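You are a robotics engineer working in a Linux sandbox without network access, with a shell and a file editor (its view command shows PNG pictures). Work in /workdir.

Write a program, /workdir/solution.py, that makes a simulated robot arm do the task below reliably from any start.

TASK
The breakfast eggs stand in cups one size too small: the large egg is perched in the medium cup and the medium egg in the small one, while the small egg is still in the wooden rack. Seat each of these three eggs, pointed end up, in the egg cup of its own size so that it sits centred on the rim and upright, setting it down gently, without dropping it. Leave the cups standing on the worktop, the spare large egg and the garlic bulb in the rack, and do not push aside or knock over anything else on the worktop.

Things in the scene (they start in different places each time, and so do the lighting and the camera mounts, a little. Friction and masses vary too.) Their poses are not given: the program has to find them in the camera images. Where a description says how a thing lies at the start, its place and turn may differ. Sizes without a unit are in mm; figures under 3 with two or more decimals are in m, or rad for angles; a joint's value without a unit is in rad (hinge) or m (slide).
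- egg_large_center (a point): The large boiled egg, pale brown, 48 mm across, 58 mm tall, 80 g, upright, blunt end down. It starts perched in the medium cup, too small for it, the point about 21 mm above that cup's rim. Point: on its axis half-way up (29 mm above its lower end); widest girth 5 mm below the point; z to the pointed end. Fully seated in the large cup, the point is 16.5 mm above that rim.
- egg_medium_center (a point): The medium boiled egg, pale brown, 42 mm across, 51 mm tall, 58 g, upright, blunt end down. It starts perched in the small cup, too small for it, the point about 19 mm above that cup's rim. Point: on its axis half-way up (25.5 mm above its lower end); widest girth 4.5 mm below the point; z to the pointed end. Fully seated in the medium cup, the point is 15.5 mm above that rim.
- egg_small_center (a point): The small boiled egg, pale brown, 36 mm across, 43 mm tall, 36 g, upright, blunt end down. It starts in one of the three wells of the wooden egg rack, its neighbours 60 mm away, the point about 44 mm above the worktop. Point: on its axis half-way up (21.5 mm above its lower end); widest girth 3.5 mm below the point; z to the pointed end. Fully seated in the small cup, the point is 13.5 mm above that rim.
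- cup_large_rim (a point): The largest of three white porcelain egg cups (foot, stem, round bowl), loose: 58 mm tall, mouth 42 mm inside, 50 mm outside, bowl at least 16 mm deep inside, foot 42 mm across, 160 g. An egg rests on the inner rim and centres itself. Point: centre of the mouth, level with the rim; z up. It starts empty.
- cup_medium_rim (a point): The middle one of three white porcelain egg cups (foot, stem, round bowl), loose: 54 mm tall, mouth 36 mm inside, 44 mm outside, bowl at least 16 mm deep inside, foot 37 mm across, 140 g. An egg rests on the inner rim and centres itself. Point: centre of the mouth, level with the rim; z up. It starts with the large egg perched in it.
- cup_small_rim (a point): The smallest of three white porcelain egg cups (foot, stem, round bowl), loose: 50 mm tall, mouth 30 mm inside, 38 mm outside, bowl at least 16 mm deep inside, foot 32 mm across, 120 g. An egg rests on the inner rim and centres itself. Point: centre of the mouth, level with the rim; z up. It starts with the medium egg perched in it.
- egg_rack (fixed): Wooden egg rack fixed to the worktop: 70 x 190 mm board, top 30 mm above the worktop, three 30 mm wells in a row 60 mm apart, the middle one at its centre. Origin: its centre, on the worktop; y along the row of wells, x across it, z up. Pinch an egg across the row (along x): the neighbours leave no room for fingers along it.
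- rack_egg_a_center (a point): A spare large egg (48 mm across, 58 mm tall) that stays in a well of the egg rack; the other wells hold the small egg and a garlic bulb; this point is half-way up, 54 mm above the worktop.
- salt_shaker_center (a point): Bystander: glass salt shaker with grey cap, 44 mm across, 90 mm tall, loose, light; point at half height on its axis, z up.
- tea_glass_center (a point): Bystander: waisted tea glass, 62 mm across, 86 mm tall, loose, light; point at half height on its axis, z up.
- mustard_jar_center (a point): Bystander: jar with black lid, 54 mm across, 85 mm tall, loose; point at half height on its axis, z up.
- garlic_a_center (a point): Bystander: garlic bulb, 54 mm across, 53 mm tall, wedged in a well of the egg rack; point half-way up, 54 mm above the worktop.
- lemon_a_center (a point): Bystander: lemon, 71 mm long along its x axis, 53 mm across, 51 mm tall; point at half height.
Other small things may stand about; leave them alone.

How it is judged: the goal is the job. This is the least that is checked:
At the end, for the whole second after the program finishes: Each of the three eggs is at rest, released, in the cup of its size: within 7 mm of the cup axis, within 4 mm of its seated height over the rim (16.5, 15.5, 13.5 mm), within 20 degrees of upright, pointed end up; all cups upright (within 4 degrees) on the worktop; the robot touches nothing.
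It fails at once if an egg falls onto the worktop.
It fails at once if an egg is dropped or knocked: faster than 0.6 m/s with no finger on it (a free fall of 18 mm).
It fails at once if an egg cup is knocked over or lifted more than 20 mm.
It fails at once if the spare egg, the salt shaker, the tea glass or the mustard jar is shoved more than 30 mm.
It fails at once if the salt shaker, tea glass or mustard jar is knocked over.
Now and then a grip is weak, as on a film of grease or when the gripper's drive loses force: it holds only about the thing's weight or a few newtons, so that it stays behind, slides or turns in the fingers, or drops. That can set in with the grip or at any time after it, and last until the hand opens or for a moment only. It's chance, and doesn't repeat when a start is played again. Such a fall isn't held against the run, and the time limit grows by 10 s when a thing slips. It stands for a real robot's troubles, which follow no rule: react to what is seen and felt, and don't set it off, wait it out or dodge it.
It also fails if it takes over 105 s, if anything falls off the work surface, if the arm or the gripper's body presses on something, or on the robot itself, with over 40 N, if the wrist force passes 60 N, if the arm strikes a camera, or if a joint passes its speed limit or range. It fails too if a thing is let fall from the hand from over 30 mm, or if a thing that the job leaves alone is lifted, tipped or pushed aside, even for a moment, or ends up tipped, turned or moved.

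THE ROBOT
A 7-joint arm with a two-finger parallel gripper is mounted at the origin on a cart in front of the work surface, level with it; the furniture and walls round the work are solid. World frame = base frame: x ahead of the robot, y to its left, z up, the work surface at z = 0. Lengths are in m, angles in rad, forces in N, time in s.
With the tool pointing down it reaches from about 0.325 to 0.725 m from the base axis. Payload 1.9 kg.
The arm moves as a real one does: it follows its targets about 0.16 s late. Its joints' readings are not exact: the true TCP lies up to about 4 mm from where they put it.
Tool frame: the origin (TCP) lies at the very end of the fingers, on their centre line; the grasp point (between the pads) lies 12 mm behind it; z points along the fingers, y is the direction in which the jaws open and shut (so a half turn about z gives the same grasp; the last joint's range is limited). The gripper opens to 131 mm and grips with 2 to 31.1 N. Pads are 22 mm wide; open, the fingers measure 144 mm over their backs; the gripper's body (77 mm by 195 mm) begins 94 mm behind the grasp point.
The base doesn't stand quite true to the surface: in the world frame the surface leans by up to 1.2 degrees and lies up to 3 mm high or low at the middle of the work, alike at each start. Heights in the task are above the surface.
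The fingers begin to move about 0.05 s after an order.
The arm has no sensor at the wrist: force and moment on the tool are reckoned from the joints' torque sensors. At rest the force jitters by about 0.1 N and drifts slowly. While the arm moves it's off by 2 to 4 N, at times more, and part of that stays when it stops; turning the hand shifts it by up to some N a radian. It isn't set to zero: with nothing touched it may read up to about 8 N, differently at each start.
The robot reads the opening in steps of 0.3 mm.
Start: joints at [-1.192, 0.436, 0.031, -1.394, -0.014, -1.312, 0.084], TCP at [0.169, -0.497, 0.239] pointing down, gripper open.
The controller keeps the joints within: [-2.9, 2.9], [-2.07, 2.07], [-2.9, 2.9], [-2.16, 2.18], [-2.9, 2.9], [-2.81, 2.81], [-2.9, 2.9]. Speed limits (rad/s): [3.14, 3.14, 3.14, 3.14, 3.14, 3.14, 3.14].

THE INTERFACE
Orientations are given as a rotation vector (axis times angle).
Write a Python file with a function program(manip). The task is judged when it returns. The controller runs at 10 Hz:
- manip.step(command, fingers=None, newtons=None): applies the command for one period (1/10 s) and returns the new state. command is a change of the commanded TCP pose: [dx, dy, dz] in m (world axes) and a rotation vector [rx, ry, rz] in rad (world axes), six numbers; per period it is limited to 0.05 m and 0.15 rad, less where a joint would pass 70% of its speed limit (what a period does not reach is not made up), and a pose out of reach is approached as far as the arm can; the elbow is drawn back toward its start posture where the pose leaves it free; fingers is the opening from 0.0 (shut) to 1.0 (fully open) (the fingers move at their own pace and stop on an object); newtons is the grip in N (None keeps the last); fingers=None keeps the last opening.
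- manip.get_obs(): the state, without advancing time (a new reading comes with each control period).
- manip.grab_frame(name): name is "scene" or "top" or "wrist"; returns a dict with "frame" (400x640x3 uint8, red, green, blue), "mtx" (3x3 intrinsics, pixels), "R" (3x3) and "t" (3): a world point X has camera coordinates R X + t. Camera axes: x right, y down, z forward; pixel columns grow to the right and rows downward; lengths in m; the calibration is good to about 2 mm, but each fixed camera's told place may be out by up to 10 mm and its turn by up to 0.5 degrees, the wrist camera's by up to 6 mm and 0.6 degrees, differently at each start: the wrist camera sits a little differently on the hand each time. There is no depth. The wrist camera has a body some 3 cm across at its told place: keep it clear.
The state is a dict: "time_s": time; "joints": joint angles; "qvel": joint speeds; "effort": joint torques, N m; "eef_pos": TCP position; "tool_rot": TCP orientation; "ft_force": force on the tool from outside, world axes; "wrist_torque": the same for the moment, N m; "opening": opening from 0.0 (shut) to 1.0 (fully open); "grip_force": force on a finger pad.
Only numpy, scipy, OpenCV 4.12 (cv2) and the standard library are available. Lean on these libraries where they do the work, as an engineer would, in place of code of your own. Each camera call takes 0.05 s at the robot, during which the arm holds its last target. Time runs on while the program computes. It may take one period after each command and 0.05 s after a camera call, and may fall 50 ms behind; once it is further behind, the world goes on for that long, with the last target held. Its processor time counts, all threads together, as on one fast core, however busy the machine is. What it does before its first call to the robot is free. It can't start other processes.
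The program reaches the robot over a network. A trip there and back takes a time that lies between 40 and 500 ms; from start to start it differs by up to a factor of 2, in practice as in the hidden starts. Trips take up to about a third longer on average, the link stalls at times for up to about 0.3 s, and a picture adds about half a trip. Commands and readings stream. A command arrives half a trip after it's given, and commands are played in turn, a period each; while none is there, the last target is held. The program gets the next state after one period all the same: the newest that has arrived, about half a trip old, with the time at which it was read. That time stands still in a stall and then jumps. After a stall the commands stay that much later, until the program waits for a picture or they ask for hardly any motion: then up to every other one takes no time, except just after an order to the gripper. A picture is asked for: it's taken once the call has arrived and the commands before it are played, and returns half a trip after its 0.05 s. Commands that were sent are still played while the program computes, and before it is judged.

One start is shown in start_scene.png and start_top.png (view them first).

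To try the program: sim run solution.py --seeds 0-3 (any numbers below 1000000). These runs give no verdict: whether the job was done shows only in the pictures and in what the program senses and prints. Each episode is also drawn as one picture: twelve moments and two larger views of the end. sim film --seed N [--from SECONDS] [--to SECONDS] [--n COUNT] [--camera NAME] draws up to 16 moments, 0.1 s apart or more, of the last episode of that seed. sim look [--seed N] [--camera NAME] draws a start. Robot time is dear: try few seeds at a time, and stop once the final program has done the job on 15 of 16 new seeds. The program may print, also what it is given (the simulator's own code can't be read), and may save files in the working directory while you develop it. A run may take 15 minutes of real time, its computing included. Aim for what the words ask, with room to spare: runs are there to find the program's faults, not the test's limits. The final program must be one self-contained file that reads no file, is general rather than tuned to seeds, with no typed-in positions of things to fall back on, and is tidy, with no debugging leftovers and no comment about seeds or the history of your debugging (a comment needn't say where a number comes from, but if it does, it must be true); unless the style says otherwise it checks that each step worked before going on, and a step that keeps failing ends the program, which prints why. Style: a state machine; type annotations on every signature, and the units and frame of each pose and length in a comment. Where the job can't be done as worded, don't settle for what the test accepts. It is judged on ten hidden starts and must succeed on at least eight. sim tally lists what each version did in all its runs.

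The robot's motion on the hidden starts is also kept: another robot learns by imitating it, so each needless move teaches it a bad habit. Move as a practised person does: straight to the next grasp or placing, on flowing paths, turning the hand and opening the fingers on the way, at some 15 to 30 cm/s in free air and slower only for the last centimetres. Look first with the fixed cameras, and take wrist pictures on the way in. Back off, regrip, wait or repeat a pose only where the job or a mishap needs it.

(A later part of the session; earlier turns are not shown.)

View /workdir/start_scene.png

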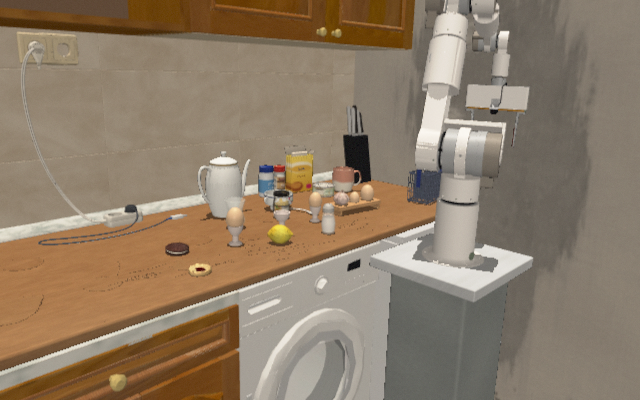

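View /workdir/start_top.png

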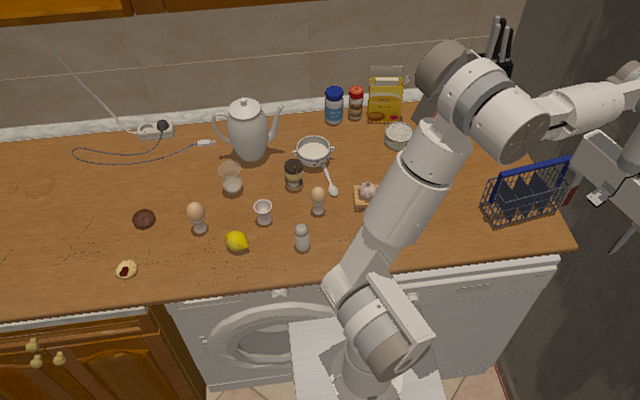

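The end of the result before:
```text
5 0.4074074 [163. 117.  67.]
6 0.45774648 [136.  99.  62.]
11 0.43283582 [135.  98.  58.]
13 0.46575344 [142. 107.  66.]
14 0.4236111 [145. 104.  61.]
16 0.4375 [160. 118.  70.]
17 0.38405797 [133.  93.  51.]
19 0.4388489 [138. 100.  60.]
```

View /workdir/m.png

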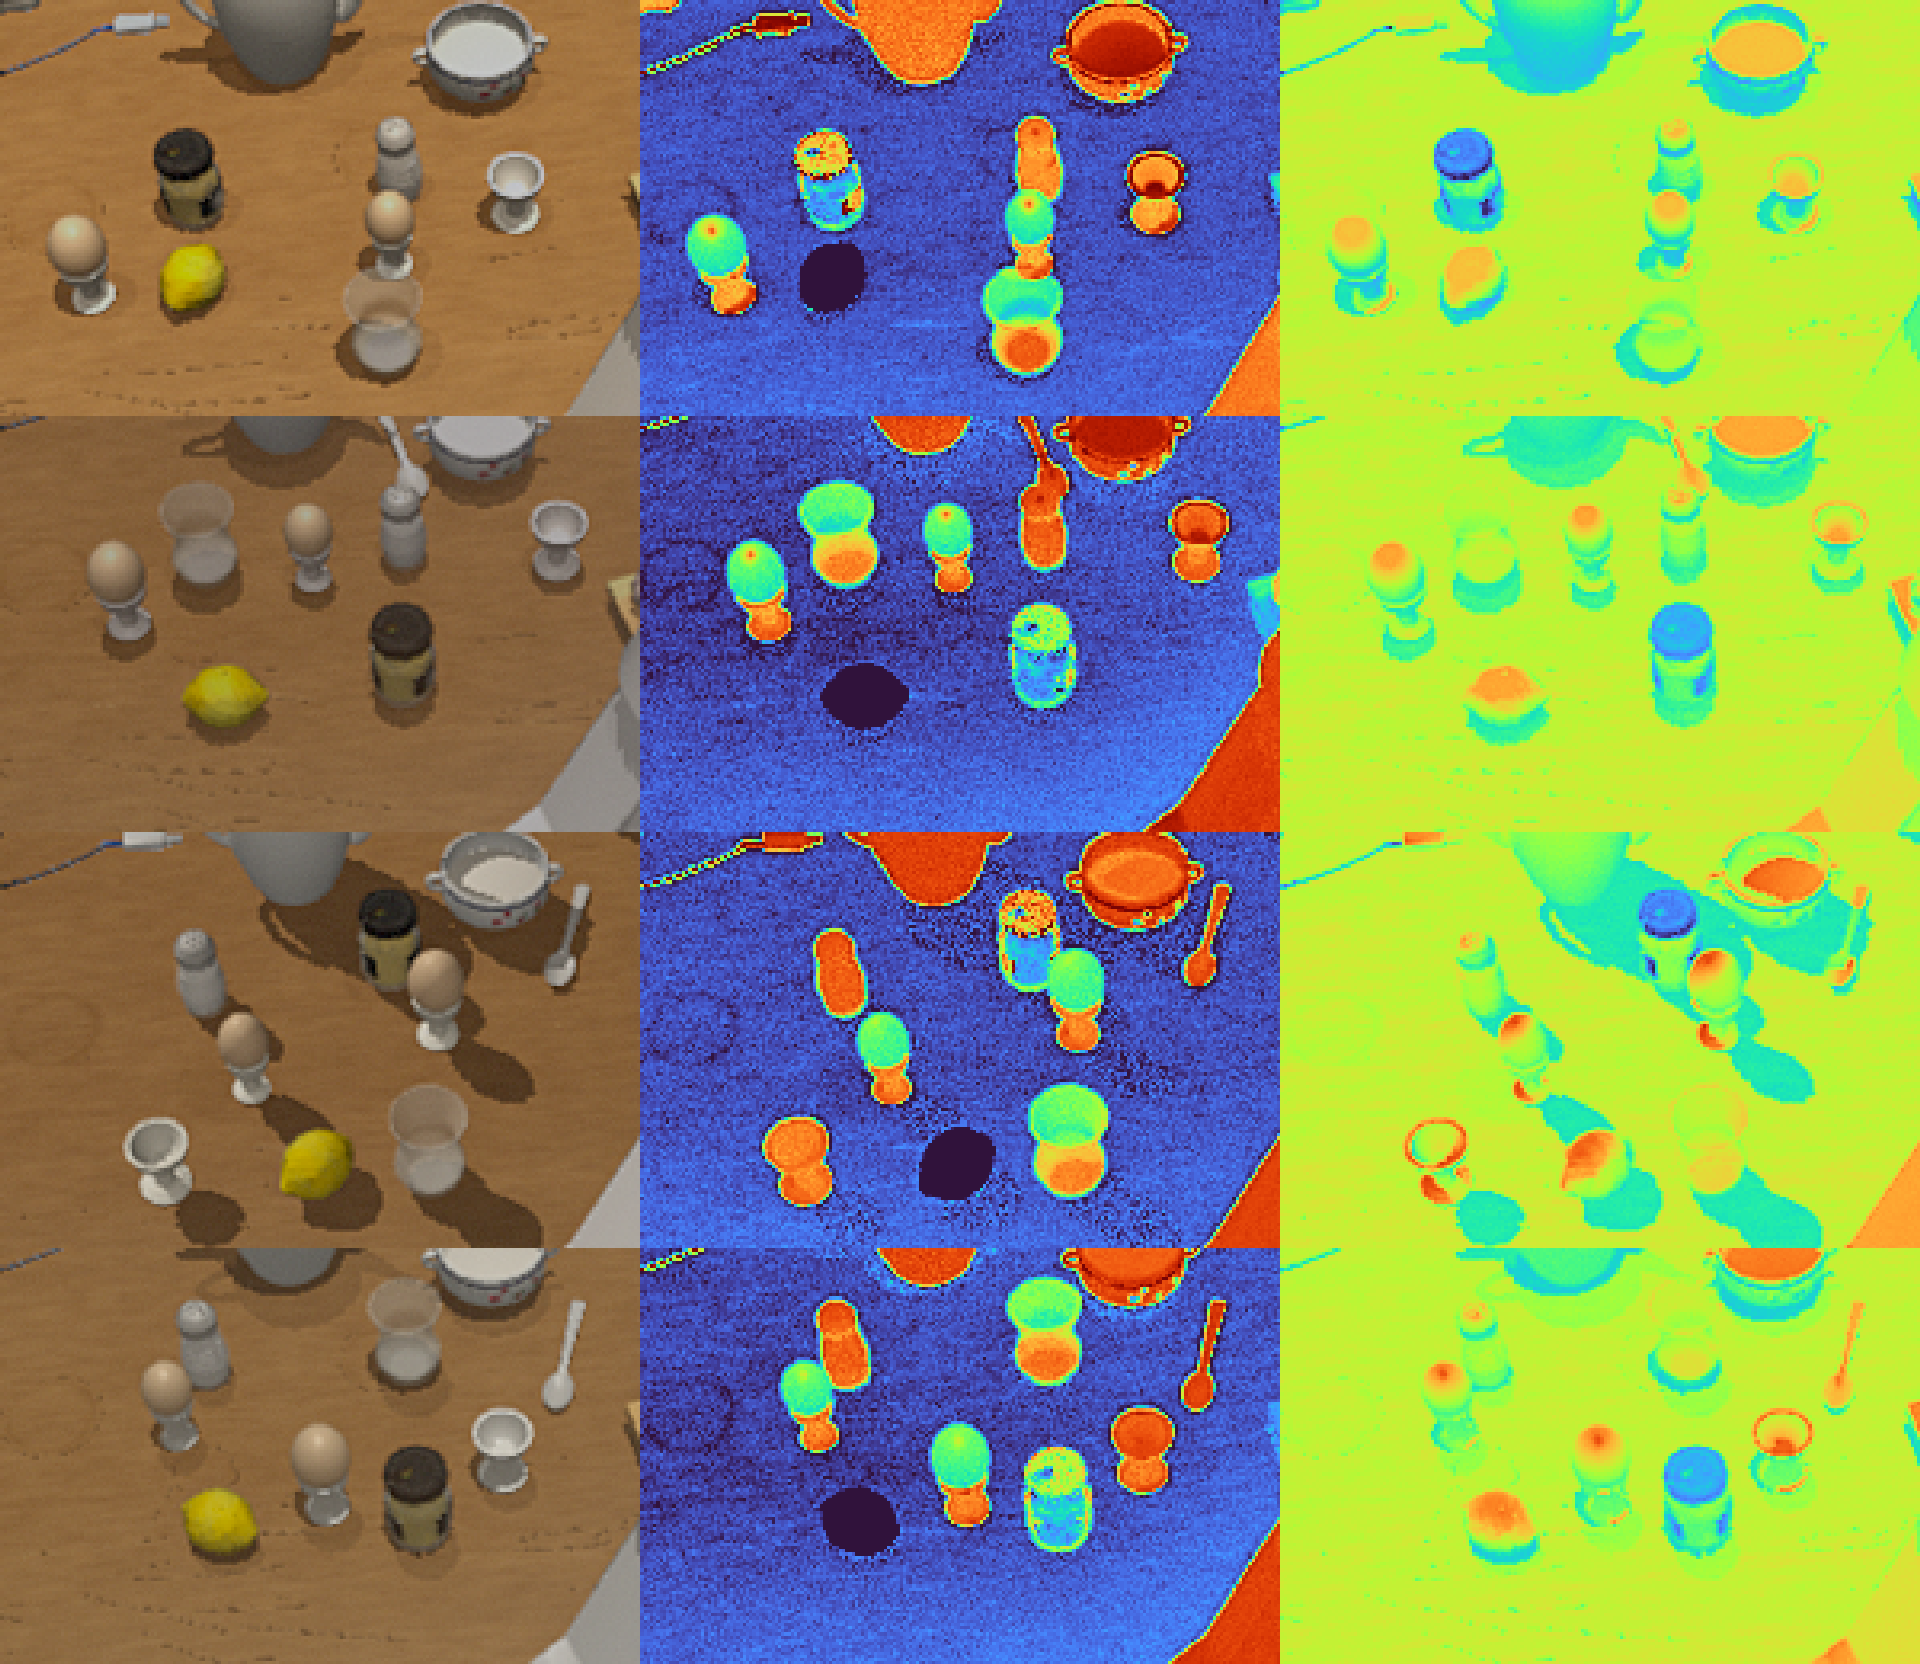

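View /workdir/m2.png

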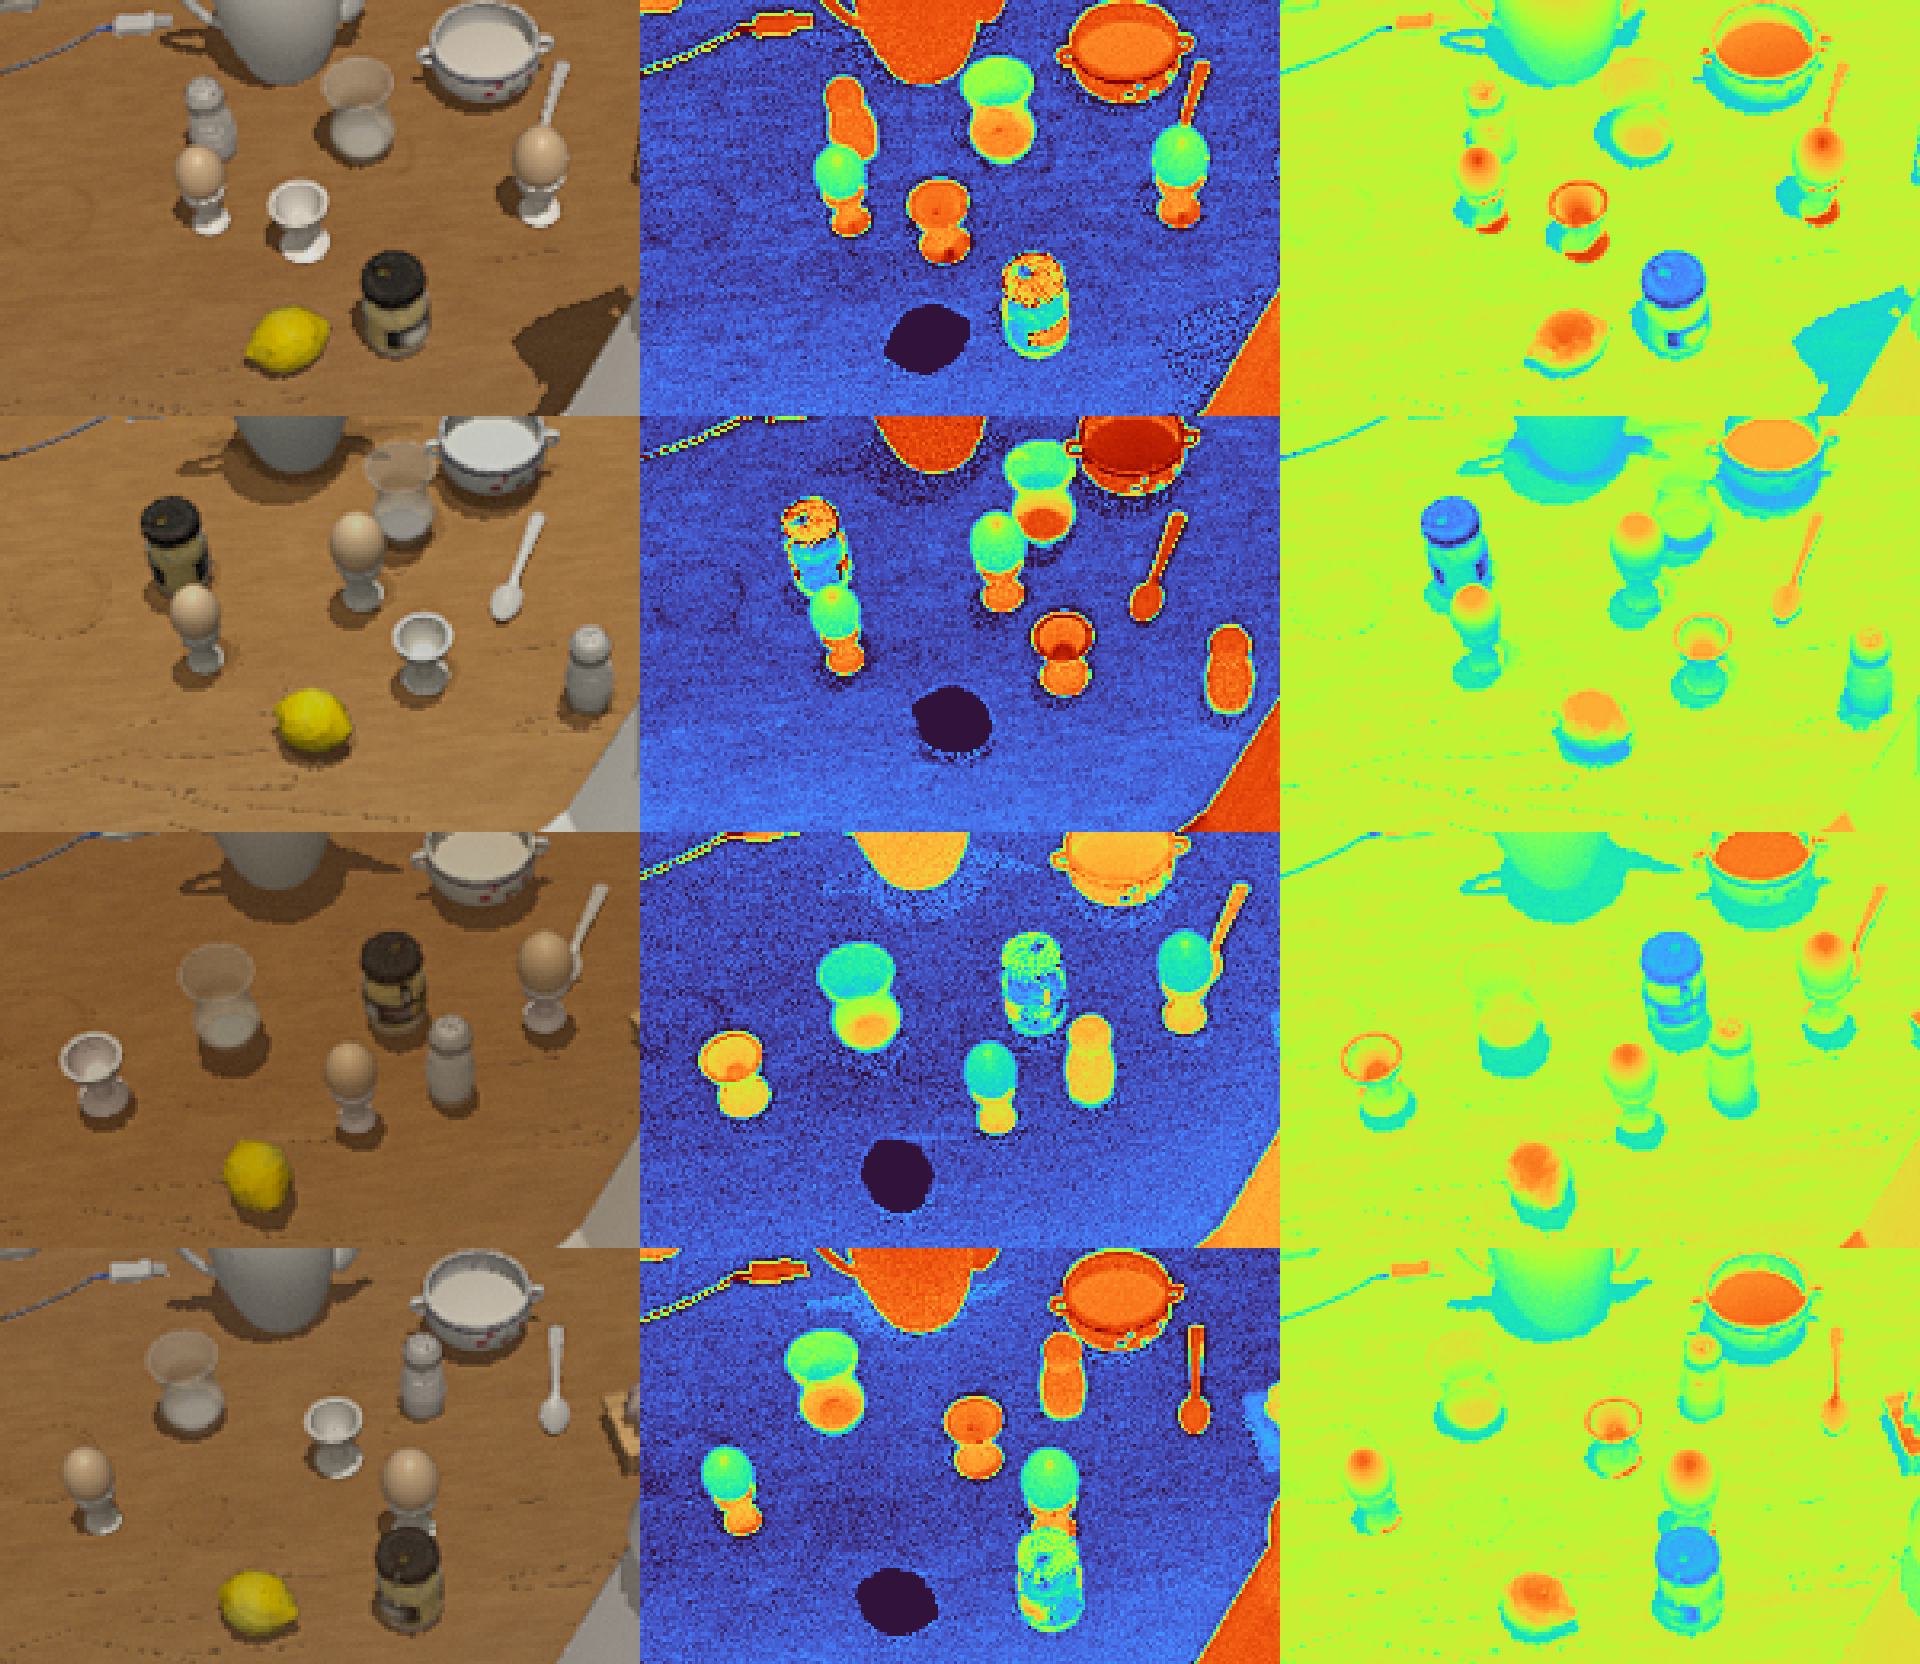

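```bash
cd /workdir; for s in $(seq 4 19); do p=$(sim look --seed $s --camera wrist | awk '{print $2}'); mv $p looks/wrist_$s.png; done
cat > dev/vis.py <<'E'
import numpy as np, cv2
from scipy.optimize import least_squares
from scipy.spatial.transform import Rotation as Rot
def chroma(c):
    c=c+2.0
    return c[...,1:]/c[...,:1]
def find_edges(img,pts,nrm,tint,reach):
    s=np.arange(-reach-3,reach+3.01,.5,dtype=np.float32)
    g=(pts[:,None]+s[None,:,None]*nrm[:,None]).astype(np.float32)
    prof=cv2.remap(img,g,None,cv2.INTER_LINEAR,borderMode=cv2.BORDER_REPLICATE)
    sm=cv2.blur(prof,(3,1))
    ins,out=sm[:,1:-9],sm[:,9:-1]
    far=lambda c:np.linalg.norm(chroma(c)-tint,axis=-1)
    step=np.linalg.norm(chroma(ins)-chroma(out),axis=-1)
    score=np.minimum(far(out),.3)-far(ins)+.1*step
    j=score.argmax(1); n=np.arange(len(pts))
    ok=(score[n,j]>.04)
    for _ in range(2):
        B=np.stack([ins[n,j],out[n,j]],-1).astype(float)+2
        win=prof[n[:,None],j[:,None]+np.arange(1,10)].astype(float)+2
        G=B.transpose(0,2,1)@B+1e-3*np.eye(2)
        w=np.linalg.solve(G,B.transpose(0,2,1)@win.transpose(0,2,1))
        al=w[:,0]/np.maximum(w.sum(1),.05)
        off=s[j+1]-.25+.5*np.clip(al,-.3,1.3).sum(1)
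        j=np.clip(np.rint((off-s[5])*2).astype(int),0,score.shape[1]-1)
    e=pts+off[:,None]*nrm
    ok&=(e[:,0]>3)&(e[:,0]<636)&(e[:,1]>3)&(e[:,1]<396)
    return e,ok
def proj(K,X):
    u=X@K.T; return u[...,:2]/u[...,2:]
MR=Rot.from_rotvec([-0.1895,-0.1902,1.5622]).as_matrix(); MT=np.array([0.07113,0.01452,-0.1789])
def tool2cam(X,m): return (X-MT-m[:3])@(MR@Rot.from_rotvec(m[3:]).as_matrix())
def pad_pts(w,g,n=(20,8,20,6)):
    L,ht,hr,th,inn,z0=g[:6]; P=[];D=[]
    for s in (-1,1):
        yi,yo=s*(w/2+inn),s*(w/2+th)
        E=[((ht,yo,z0),(hr,yo,-L)),((hr,yo,-L),(-hr,yo,-L)),((-hr,yi,-L),(-ht,yi,z0)),((-ht,yi,z0),(ht,yi,z0))]
        for (a,b),k in zip(E,n):
            a,b=np.array(a),np.array(b); t=np.linspace(.12,.88,k)[:,None]
            P.append(a+t*(b-a)); D.append(np.tile((b-a)*s,(k,1)))
    return np.vstack(P),np.vstack(D)
def pad_outline(K,w,g,m):
    P,D=pad_pts(w,g); p=proj(K,tool2cam(P,m)); d=proj(K,tool2cam(P+.01*D,m))-p
    d/=np.linalg.norm(d,axis=1)[:,None]
    return p,np.c_[d[:,1],-d[:,0]]
def soft(r,s=.4): return np.sign(r)*np.sqrt(np.log1p((r/s)**2))
E
cat > dev/cal1.py <<'E'
import pickle,glob,sys
sys.path.insert(0,'dev')
from vis import *
np.set_printoptions(precision=2,suppress=True,linewidth=200)
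views=[]
for k,fn in enumerate(sorted(glob.glob('data/p1_*'))):
    for f in pickle.load(open(fn,'rb'))[1]:
        if f['name']=='wrist' and f['obs']['opening']>.5: views.append((k,f['frame'].astype('f4'),f['obs']['opening']*.131)); K=f['mtx']
for i,s in enumerate(range(4,20)): views.append((2+i,cv2.imread(f'looks/wrist_{s}.png')[...,::-1].astype('f4'),.131))
N=18; x=np.r_[[.055,.008,.011,.003,0,0],np.zeros(6*N)]
for reach in (22,12,5,3,3):
    E=[]
    for k,im,w in views:
        p,n=pad_outline(K,w,x[:6],x[6+6*k:12+6*k]); e,ok=find_edges(im,p,n,np.array([.38,.33]),reach); E.append((e,n,ok))
    def res(x,raw=False):
        r=[]
        for (k,im,w),(e,n,ok) in zip(views,E):
            p,_=pad_outline(K,w,x[:6],x[6+6*k:12+6*k]); r.append(((e-p)*n).sum(1)*ok)
        if raw: return np.array(r)
        return np.r_[soft(np.concatenate(r),max(.4,reach/6)),x[6:]/np.tile([.003]*3+[.005]*3,N),x[5]/.00001]
    x=least_squares(res,x,x_scale=1e-3,max_nfev=8).x
    r=res(x,True); print(reach,x[:6]*1e3,np.median(abs(r)),np.mean([e[2].mean() for e in E]))
m=x[6:].reshape(-1,6)*[1e3,1e3,1e3,57.3,57.3,57.3]; print(m,m.mean(0),m.std(0)); print(np.median(r,0)); print(np.median(r[[v[2]<.1 for v in views]],0))
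o=[]
for i in (0,5,10,22):
    k,im,w=views[i]; c=cv2.resize(im[220:,:520,::-1].astype('u1'),None,fx=3,fy=3,interpolation=0); e,n,ok=E[i];p,_=pad_outline(K,w,x[:6],x[6+6*k:12+6*k])
    for a,b in zip(e[ok],p[ok]):
        cv2.circle(c,tuple(int(v) for v in (a-[0,220]+.5)*3),1,(0,255,0),-1);cv2.circle(c,tuple(int(v) for v in (b-[0,220]+.5)*3),1,(255,255,0),-1)
    o.append(c)
cv2.imwrite('m.png',np.vstack(o[:3]))
E
time python3 dev/cal1.py
```

View /workdir/m.png

```text
22 [57.33  9.52 10.09  3.36  0.35 -0.  ] 0.6920317239028619 0.9749455337690631
12 [60.74  9.46  9.58  2.84 -0.1  -0.  ] 0.326437033286152 0.9730392156862744
5 [60.74  9.48  9.53  2.68 -0.26 -0.  ] 0.2582347028893648 0.9618736383442266
3 [60.67  9.48  9.51  2.62 -0.34 -0.  ] 0.23512759588715562 0.9575163398692811
3 [60.68  9.49  9.51  2.62 -0.34 -0.  ] 0.23180878676581865 0.9569716775599129
[[ 0.96  3.57  5.29  0.2   0.18  0.11]
 [ 3.45 -0.94  3.8  -0.02 -0.08 -0.39]
 [-2.43 -0.23  0.04  0.12  0.07  0.19]
 [-5.21 -2.01  2.29  0.    0.12 -0.27]
 [-0.86 -2.5   8.97  0.09  0.27  0.19]
 [-1.26  1.81  5.76  0.24 -0.03  0.33]
 [ 0.03  1.98  5.73  0.2  -0.1  -0.35]
 [-0.37 -2.57  6.56 -0.26 -0.   -0.08]
 [ 2.24  3.14  1.65  0.05  0.26  0.19]
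 [ 3.05 -1.47  2.1   0.28 -0.18 -0.17]
 [-3.07 -0.53  8.4   0.12  0.34 -0.09]
 [-0.18 -3.1   7.48 -0.25 -0.06 -0.18]
 [ 1.58 -2.63  5.58  0.    0.42 -0.  ]
 [-6.16  1.25 -1.63  0.08 -0.01  0.76]
 [ 2.81  2.12  1.47  0.09  0.13  0.16]
 [-4.38  1.08  8.7  -0.01 -0.15 -0.39]
 [ 2.33 -1.66  8.49  0.1   0.18 -0.34]
 [ 1.03  2.14  4.94 -0.27  0.23 -0.37]] [-0.36 -0.03  4.76  0.04  0.09 -0.04] [2.83 2.12 3.09 0.16 0.17 0.3 ]
[-0.08  0.01 -0.03 -0.14 -0.16 -0.08 -0.08 -0.05 -0.01  0.03 -0.14 -0.04 -0.14 -0.16 -0.14 -0.06 -0.05 -0.06 -0.01 -0.11 -0.02  0.   -0.06  0.04 -0.03 -0.04  0.   -0.07 -0.31  0.01 -0.19 -0.23 -0.03
  0.01  0.01 -0.27 -0.43 -0.17 -0.4  -0.34 -0.3  -0.2  -0.61 -0.09 -0.06 -0.22 -0.23 -0.17  0.17 -0.29 -0.26  0.11 -0.45  0.17  0.01  0.    0.14  0.16  0.09  0.04  0.12  0.13  0.04  0.06  0.1   0.15
  0.04  0.1   0.13  0.04  0.05  0.07  0.13  0.01  0.    0.    0.    0.02  0.05  0.    0.    0.01 -0.44  0.48 -0.03  0.12  0.55 -0.27  0.64 -0.17  0.34  0.3   0.03  0.65 -0.11  0.53  0.06  0.18  0.24
 -0.03  0.32  0.02  0.    0.   -0.01 -0.03  0.   -0.06]
[-0.2  -0.06 -0.05 -0.28 -0.22 -0.24 -0.22 -0.24 -0.14 -0.11 -0.19 -0.22 -0.18 -0.28 -0.26 -0.32 -0.14 -0.02 -0.01 -0.16 -0.06 -0.16 -0.13  0.04 -0.1  -0.2  -0.2  -0.05 -0.84 -0.61 -1.04 -0.7  -0.79
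 -0.49 -0.42 -0.88 -0.69 -1.01 -0.76 -1.06 -0.5  -0.58 -0.81 -0.36 -0.46 -0.59 -0.49 -0.61  0.3  -0.51 -0.43  0.12 -1.15  0.15  0.06 -0.05  0.12  0.1  -0.07 -0.15  0.08  0.13 -0.17  0.04  0.07 -0.07
  0.04  0.05  0.08  0.01 -0.03  0.11 -0.02 -0.01 -0.22 -0.12 -0.11 -0.19  0.   -0.04  0.01 -0.21 -0.41  0.39  0.04 -0.01  0.44 -0.04  0.14 -0.13  0.1   0.08 -0.02  0.61 -0.21  0.13  0.12  0.11  0.12
 -0.14 -0.06  0.2  -0.24 -0.11 -0.19 -0.18 -0.66 -0.34]

real	0m27.822s
user	0m42.503s
sys	0m0.236s
```

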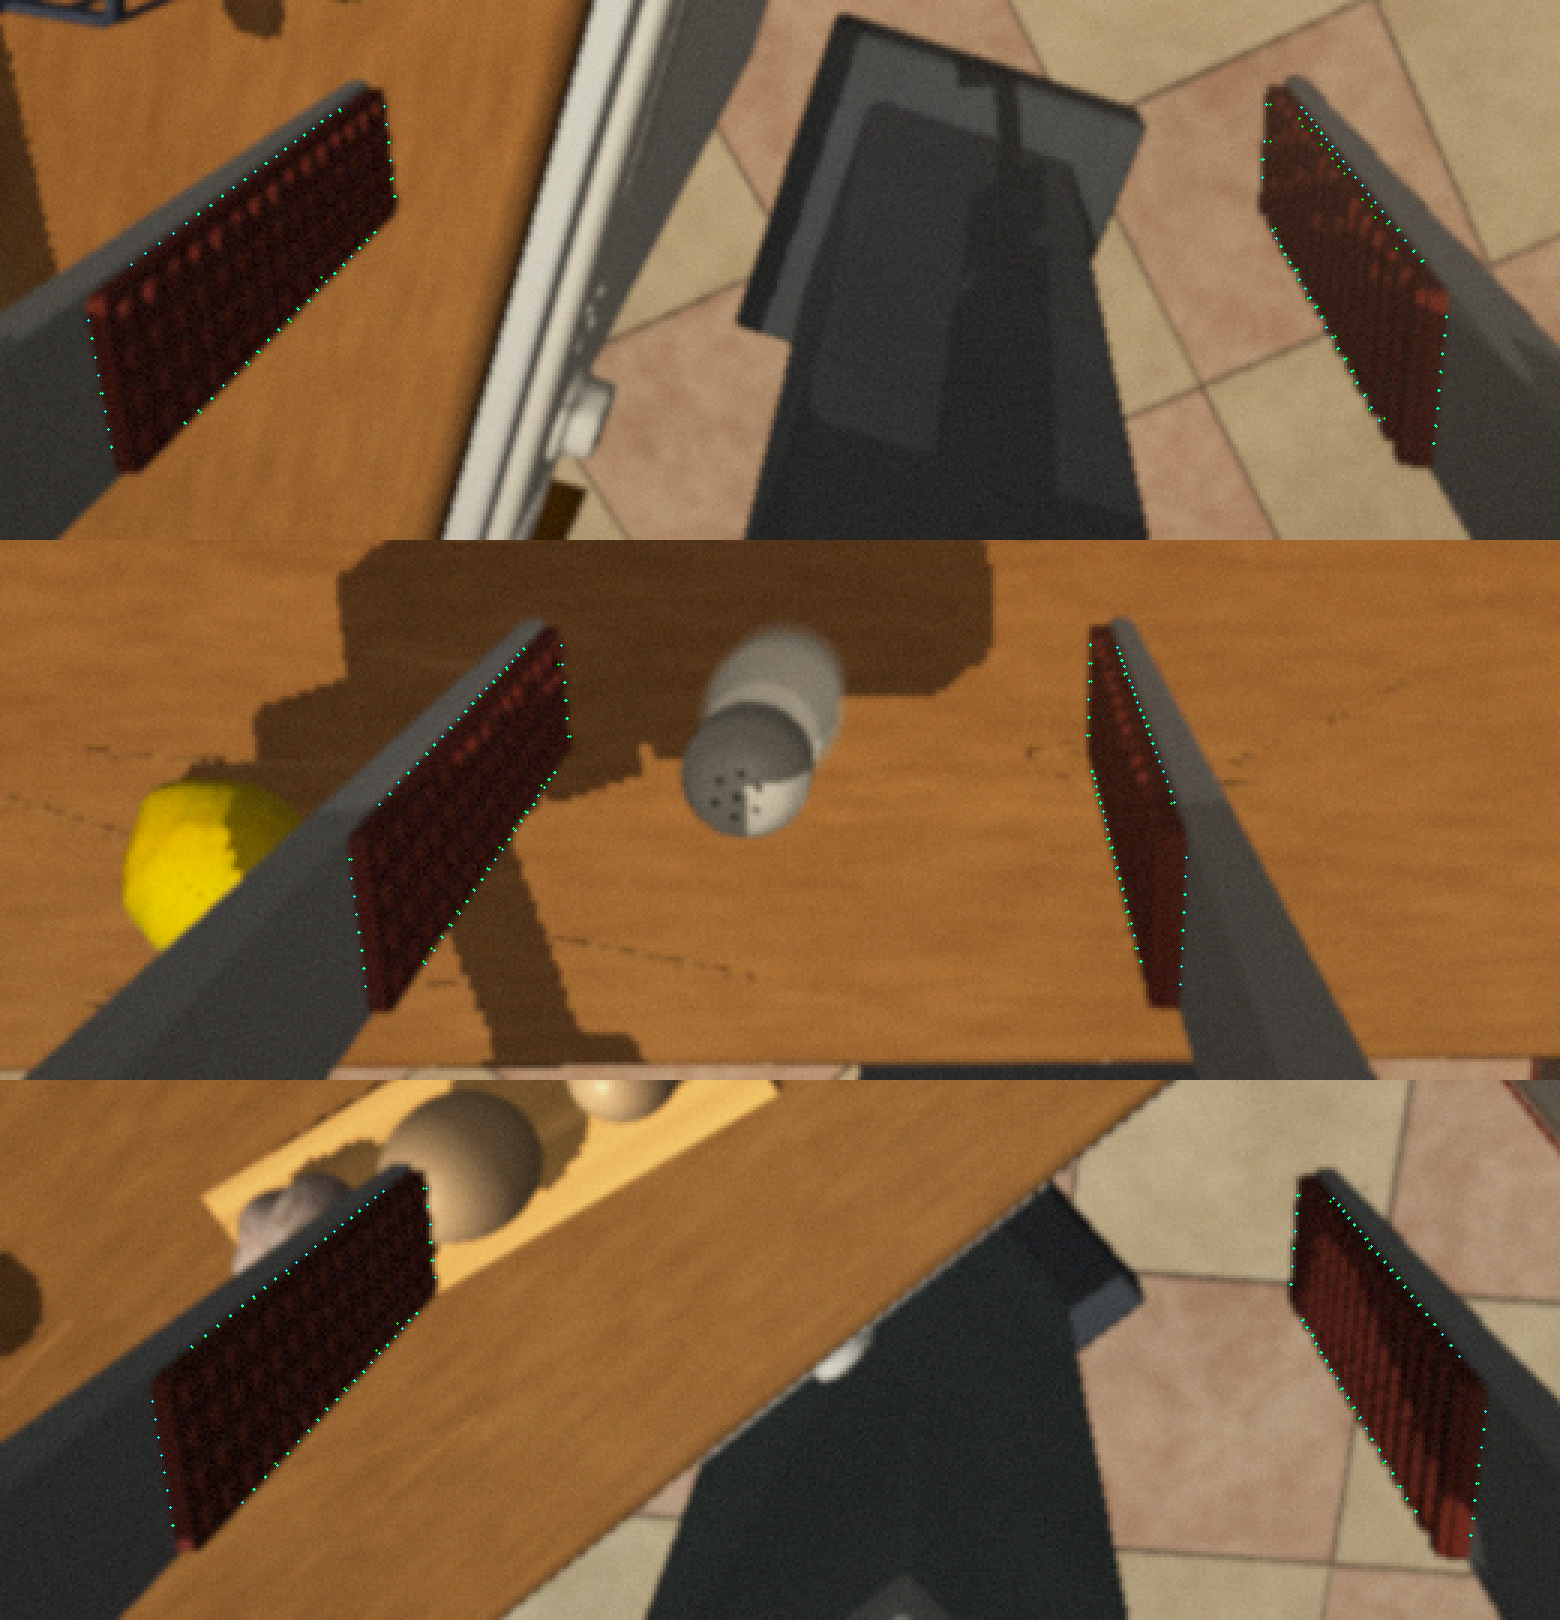

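```bash
cd /workdir; cat >> dev/vis.py <<'E'
def egg_outline(K,R,t,c,r,tip,axis=np.array([0,0,1.]),n=72):
    C=R@c+t; a=R@axis; v=C/np.linalg.norm(C)
    u1=np.cross([0,1.,0],v); u1/=np.linalg.norm(u1); u2=np.cross(v,u1)
    th=np.arange(n)*2*np.pi/n; U=np.cos(th)[:,None]*u1+np.sin(th)[:,None]*u2
    N=U.copy()
    for _ in range(3):
        up=np.maximum(N@a,0); S=r*r*N+((tip*tip-r*r)*up)[:,None]*a
        h=np.sqrt((S*N).sum(1)); s=h/np.linalg.norm(C); P=C+S/h[:,None]
        N=U*np.sqrt(1-s*s)[:,None]-s[:,None]*v
    return proj(K,P),N[:,:2]/np.linalg.norm(N[:,:2],axis=1)[:,None]
def circ(K,R,t,c,r,n=72):
    th=np.arange(n)*2*np.pi/n; U=np.c_[np.cos(th),np.sin(th),0*th]
    p=proj(K,(c+r*U)@R.T+t); d=np.roll(p,-1,0)-np.roll(p,1,0); d/=np.linalg.norm(d,axis=1)[:,None]
    return p,np.c_[-d[:,1],d[:,0]]
E
cat > dev/cal2.py <<'E'
import pickle,glob,sys
sys.path.insert(0,'dev')
from vis import *
np.set_printoptions(precision=2,suppress=True,linewidth=200)
fn=sorted(glob.glob('data/p1_*'))
mounts=[[0.96,3.57,.79,.2,.18,.11],[3.45,-.94,-.7,-.02,-.08,-.39]]
EG={'L':(.024,.034),'M':(.021,.030),'S':(.018,.025)}
init=[[('L',7,(307,153),.070),('M',9,(130,140),.0645),('C',7,(200,175),.058),('S',5,(422,162),.0405),('L',5,(365,209),.049)],
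      [('L',9,(392,165),.070),('M',7,(353,200),.0645),('C',12,(220,99),.058),('S',5,(378,277),.0405),('L',5,(310,290),.049)]]
def cam(f,m):
    Rt=f['R'].T@MR.T; pt=-f['R'].T@f['t']-Rt@MT
    Rc=Rt@MR@Rot.from_rotvec(m[3:]).as_matrix(); c=pt+Rt@(MT+m[:3]); return Rc.T,-Rc.T@c
def outl(kind,K,R,t,c):
    return circ(K,R,t,c,.025) if kind=='C' else egg_outline(K,R,t,c,*EG[kind])
for k in (0,1):
    fr=pickle.load(open(fn[k],'rb'))[1]; m=np.array(mounts[k])/[1e3,1e3,1e3,57.3,57.3,57.3]; K=fr[2]['mtx']
    obs=[];X=[];pics=[]
    for oi,(kind,fi,px,z) in enumerate(init[k]):
        R,t=cam(fr[fi],m); d=R.T@np.linalg.solve(K,[*px,1]); o=-R.T@t; c0=o+d*(z-o[2])/d[2]; X.append(c0)
        for i,f in enumerate(fr):
            if f['name']!='wrist':continue
            R,t=cam(f,m); p,n=outl(kind,K,R,t,c0); pc=p.mean(0)
            if not(20<pc[0]<620 and 20<pc[1]<380):continue
            im=f['frame'].astype('f4'); tint=np.median(chroma(im[int(pc[1])-10:int(pc[1])+10,int(pc[0])-10:int(pc[0])+10]).reshape(-1,2),0); c=c0.copy()
            for reach in (10,5,3):
                p,n=outl(kind,K,R,t,c); e,ok=find_edges(im,p,n,tint,reach)
                fun=lambda c:((e-outl(kind,K,R,t,c)[0])*n).sum(1)[ok]
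                if ok.sum()<10:break
                c=least_squares(lambda c:np.r_[soft(fun(c),reach/7),(c-c0)/.01],c,x_scale=1e-3).x
            r=fun(c); g=abs(r)<.7
            print(k,kind,i,pc.round(),c*1e3,g.sum(),r[g].std().round(2),tint)
            if g.sum()>40: ok2=ok.copy(); ok2[ok]=g; obs.append((oi,kind,f,e,n,ok2))
    def res(x,mode):
        r=[];K2=K.copy();
        if mode>0: K2[0,0]=K2[1,1]=K[0,0]*(1+x[6])
        for oi,kind,f,e,n,ok in obs:
            R,t=cam(f,x[:6]); p,_=outl(kind,K2,R,t,x[10+3*oi:13+3*oi])
            if mode>0:
                u=(p-K[:2,2])/K[0,0]; p=p+x[7]*(u*u).sum(1)[:,None]*u*K[0,0]
            r.append((((e-p)*n).sum(1)-x[8+(kind=='C')]*1e3)[ok])
        return np.r_[np.concatenate(r)/.5,x[:10]/.02]
    for mode in (0,1):
        s=least_squares(res,np.r_[m,0,0,0,0,np.ravel(X)],args=(mode,),x_scale=1e-3); x=s.x
        print('mount',x[:6]*[1e3,1e3,1e3,57.3,57.3,57.3],'pads',mounts[k],'f%,k1%',x[6:8]*100,'bias',x[8:10]*1e3,'rms',s.fun.std()*.5); print(x[10:].reshape(-1,3)*1e3-[[0,0,i[3]*1e3] for i in init[k]])
E
time python3 dev/cal2.py
```

```text
0 L 6 [299. 153.] [517.07  85.8   67.4 ] 70 0.19 [0.82 0.55]
0 L 7 [307. 153.] [517.02  85.77  67.36] 72 0.22 [0.82 0.55]
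0 L 8 [570. 126.] [514.89  85.55  66.  ] 65 0.25 [0.78 0.51]
0 L 9 [581. 125.] [514.79  85.44  65.81] 65 0.18 [0.78 0.51]
0 L 13 [258.  84.] [517.31  86.08  67.3 ] 68 0.25 [0.81 0.54]
0 L 14 [258.  84.] [517.21  86.03  67.39] 71 0.26 [0.8  0.54]
0 M 8 [115. 140.] [507.2  418.25  62.81] 67 0.21 [0.8  0.54]
0 M 9 [128. 140.] [507.15 417.92  63.21] 66 0.19 [0.8  0.54]
0 C 6 [192. 175.] [497.12 172.04  52.74] 60 0.21 [0.96 0.85]
0 C 7 [200. 175.] [497.19 171.8   53.04] 55 0.18 [0.96 0.84]
0 C 8 [445. 149.] [495.04 169.52  50.91] 62 0.25 [0.93 0.79]
0 C 9 [456. 149.] [494.96 169.38  50.73] 56 0.2 [0.93 0.79]
0 C 13 [219. 214.] [498.25 173.03  51.35] 56 0.28 [0.96 0.84]
0 C 14 [219. 214.] [498.17 172.92  51.65] 61 0.29 [0.96 0.84]
0 S 3 [187. 104.] [ 475.82 -312.33   32.22] 70 0.25 [0.79 0.52]
0 S 4 [411. 153.] [ 471.7  -313.73   30.16] 69 0.3 [0.78 0.51]
0 S 5 [423. 162.] [ 471.67 -313.57   31.34] 70 0.28 [0.78 0.51]
0 L 3 [157. 164.] [ 454.38 -255.63   43.12] 69 0.31 [0.8  0.53]
0 L 4 [355. 201.] [ 451.13 -256.06   42.95] 67 0.31 [0.8  0.53]
0 L 5 [365. 210.] [ 451.01 -256.15   43.16] 69 0.28 [0.8  0.53]
mount [ 1.72  0.43 -6.82  0.37  0.84 -0.41] pads [0.96, 3.57, 0.79, 0.2, 0.18, 0.11] f%,k1% [-0. -0.] bias [-0.15 -0.5 ] rms 0.2778001116621716
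[[ 518.63   85.71    5.32]
 [ 507.3   417.34    6.54]
 [ 498.29  170.49    5.25]
 [ 475.02 -313.97    2.95]
 [ 453.33 -257.47    3.39]]
mount [ 1.63  0.5  -5.73  0.33  0.82 -0.42] pads [0.96, 3.57, 0.79, 0.2, 0.18, 0.11] f%,k1% [-0.38  0.09] bias [-0.16 -0.51] rms 0.2768489197970346
[[ 518.58   85.74    5.2 ]
 [ 507.26  417.39    6.45]
 [ 498.27  170.5     5.3 ]
 [ 475.03 -313.93    3.19]
 [ 453.35 -257.44    3.68]]
1 L 6 [120. 191.] [491.39 228.92  68.49] 65 0.17 [0.8  0.56]
1 L 7 [128. 190.] [491.4  228.59  68.43] 67 0.21 [0.8  0.56]
1 L 8 [381. 166.] [489.33 228.11  67.55] 65 0.26 [0.86 0.62]
1 L 9 [393. 165.] [489.22 227.75  67.36] 68 0.25 [0.86 0.63]
1 L 12 [341. 328.] [490.27 226.29  68.24] 66 0.26 [0.82 0.57]
1 L 13 [191. 301.] [488.24 217.61  79.01] 7 0.3 [0.97 0.93]
1 L 14 [191. 301.] [491.9  228.77  68.72] 66 0.27 [0.8  0.55]
1 M 6 [346. 200.] [480.38  56.27  62.17] 64 0.26 [0.81 0.57]
1 M 7 [353. 201.] [480.1   55.86  61.28] 66 0.3 [0.8  0.56]
1 M 8 [604. 178.] [477.89  55.61  60.36] 64 0.24 [0.82 0.58]
1 M 9 [616. 177.] [477.89  55.38  60.42] 44 0.24 [0.82 0.58]
1 M 13 [349.  78.] [480.65  56.45  62.18] 67 0.28 [0.8  0.55]
1 M 14 [349.  78.] [480.5   56.36  62.32] 70 0.24 [0.79 0.55]
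1 C 8 [196. 254.] [410.61 375.62  57.44] 41 0.22 [0.97 0.87]
1 C 9 [208. 254.] [410.44 375.26  57.14] 41 0.2 [0.98 0.87]
1 C 12 [220.  99.] [411.65 373.36  56.65] 60 0.24 [0.97 0.88]
1 S 3 [208. 218.] [ 391.3  -243.95   31.83] 61 0.35 [0.81 0.56]
1 S 4 [370. 270.] [ 386.5  -245.66   30.95] 70 0.28 [0.81 0.57]
1 S 5 [378. 278.] [ 386.74 -246.1    32.81] 68 0.31 [0.81 0.57]
1 L 3 [154. 252.] [ 401.89 -184.22   41.57] 44 0.33 [0.8  0.55]
1 L 4 [302. 285.] [ 399.55 -186.06   45.58] 60 0.27 [0.81 0.57]
1 L 5 [310. 292.] [ 398.69 -186.12   44.65] 64 0.31 [0.81 0.57]
mount [  3.89  -3.06 -29.15   0.18   0.41  -0.95] pads [3.45, -0.94, -0.7, -0.02, -0.08, -0.39] f%,k1% [-0.  0.] bias [-0.13 -0.2 ] rms 0.32318040909473844
[[ 491.29  227.86   26.85]
 [ 481.96   55.63   26.2 ]
 [ 411.4   373.83   28.3 ]
 [ 390.77 -247.89   25.5 ]
 [ 400.52 -188.27   25.38]]
mount [  3.91  -2.95 -29.32   0.17   0.38  -0.95] pads [3.45, -0.94, -0.7, -0.02, -0.08, -0.39] f%,k1% [ 0.1  -0.37] bias [-0.14 -0.22] rms 0.3214202657283712
[[ 491.26  227.91   27.03]
 [ 481.96   55.7    26.53]
 [ 411.45  373.79   28.64]
 [ 390.75 -247.81   25.54]
 [ 400.53 -188.23   25.5 ]]

real	0m2.768s
user	0m7.001s
sys	0m0.076s
```

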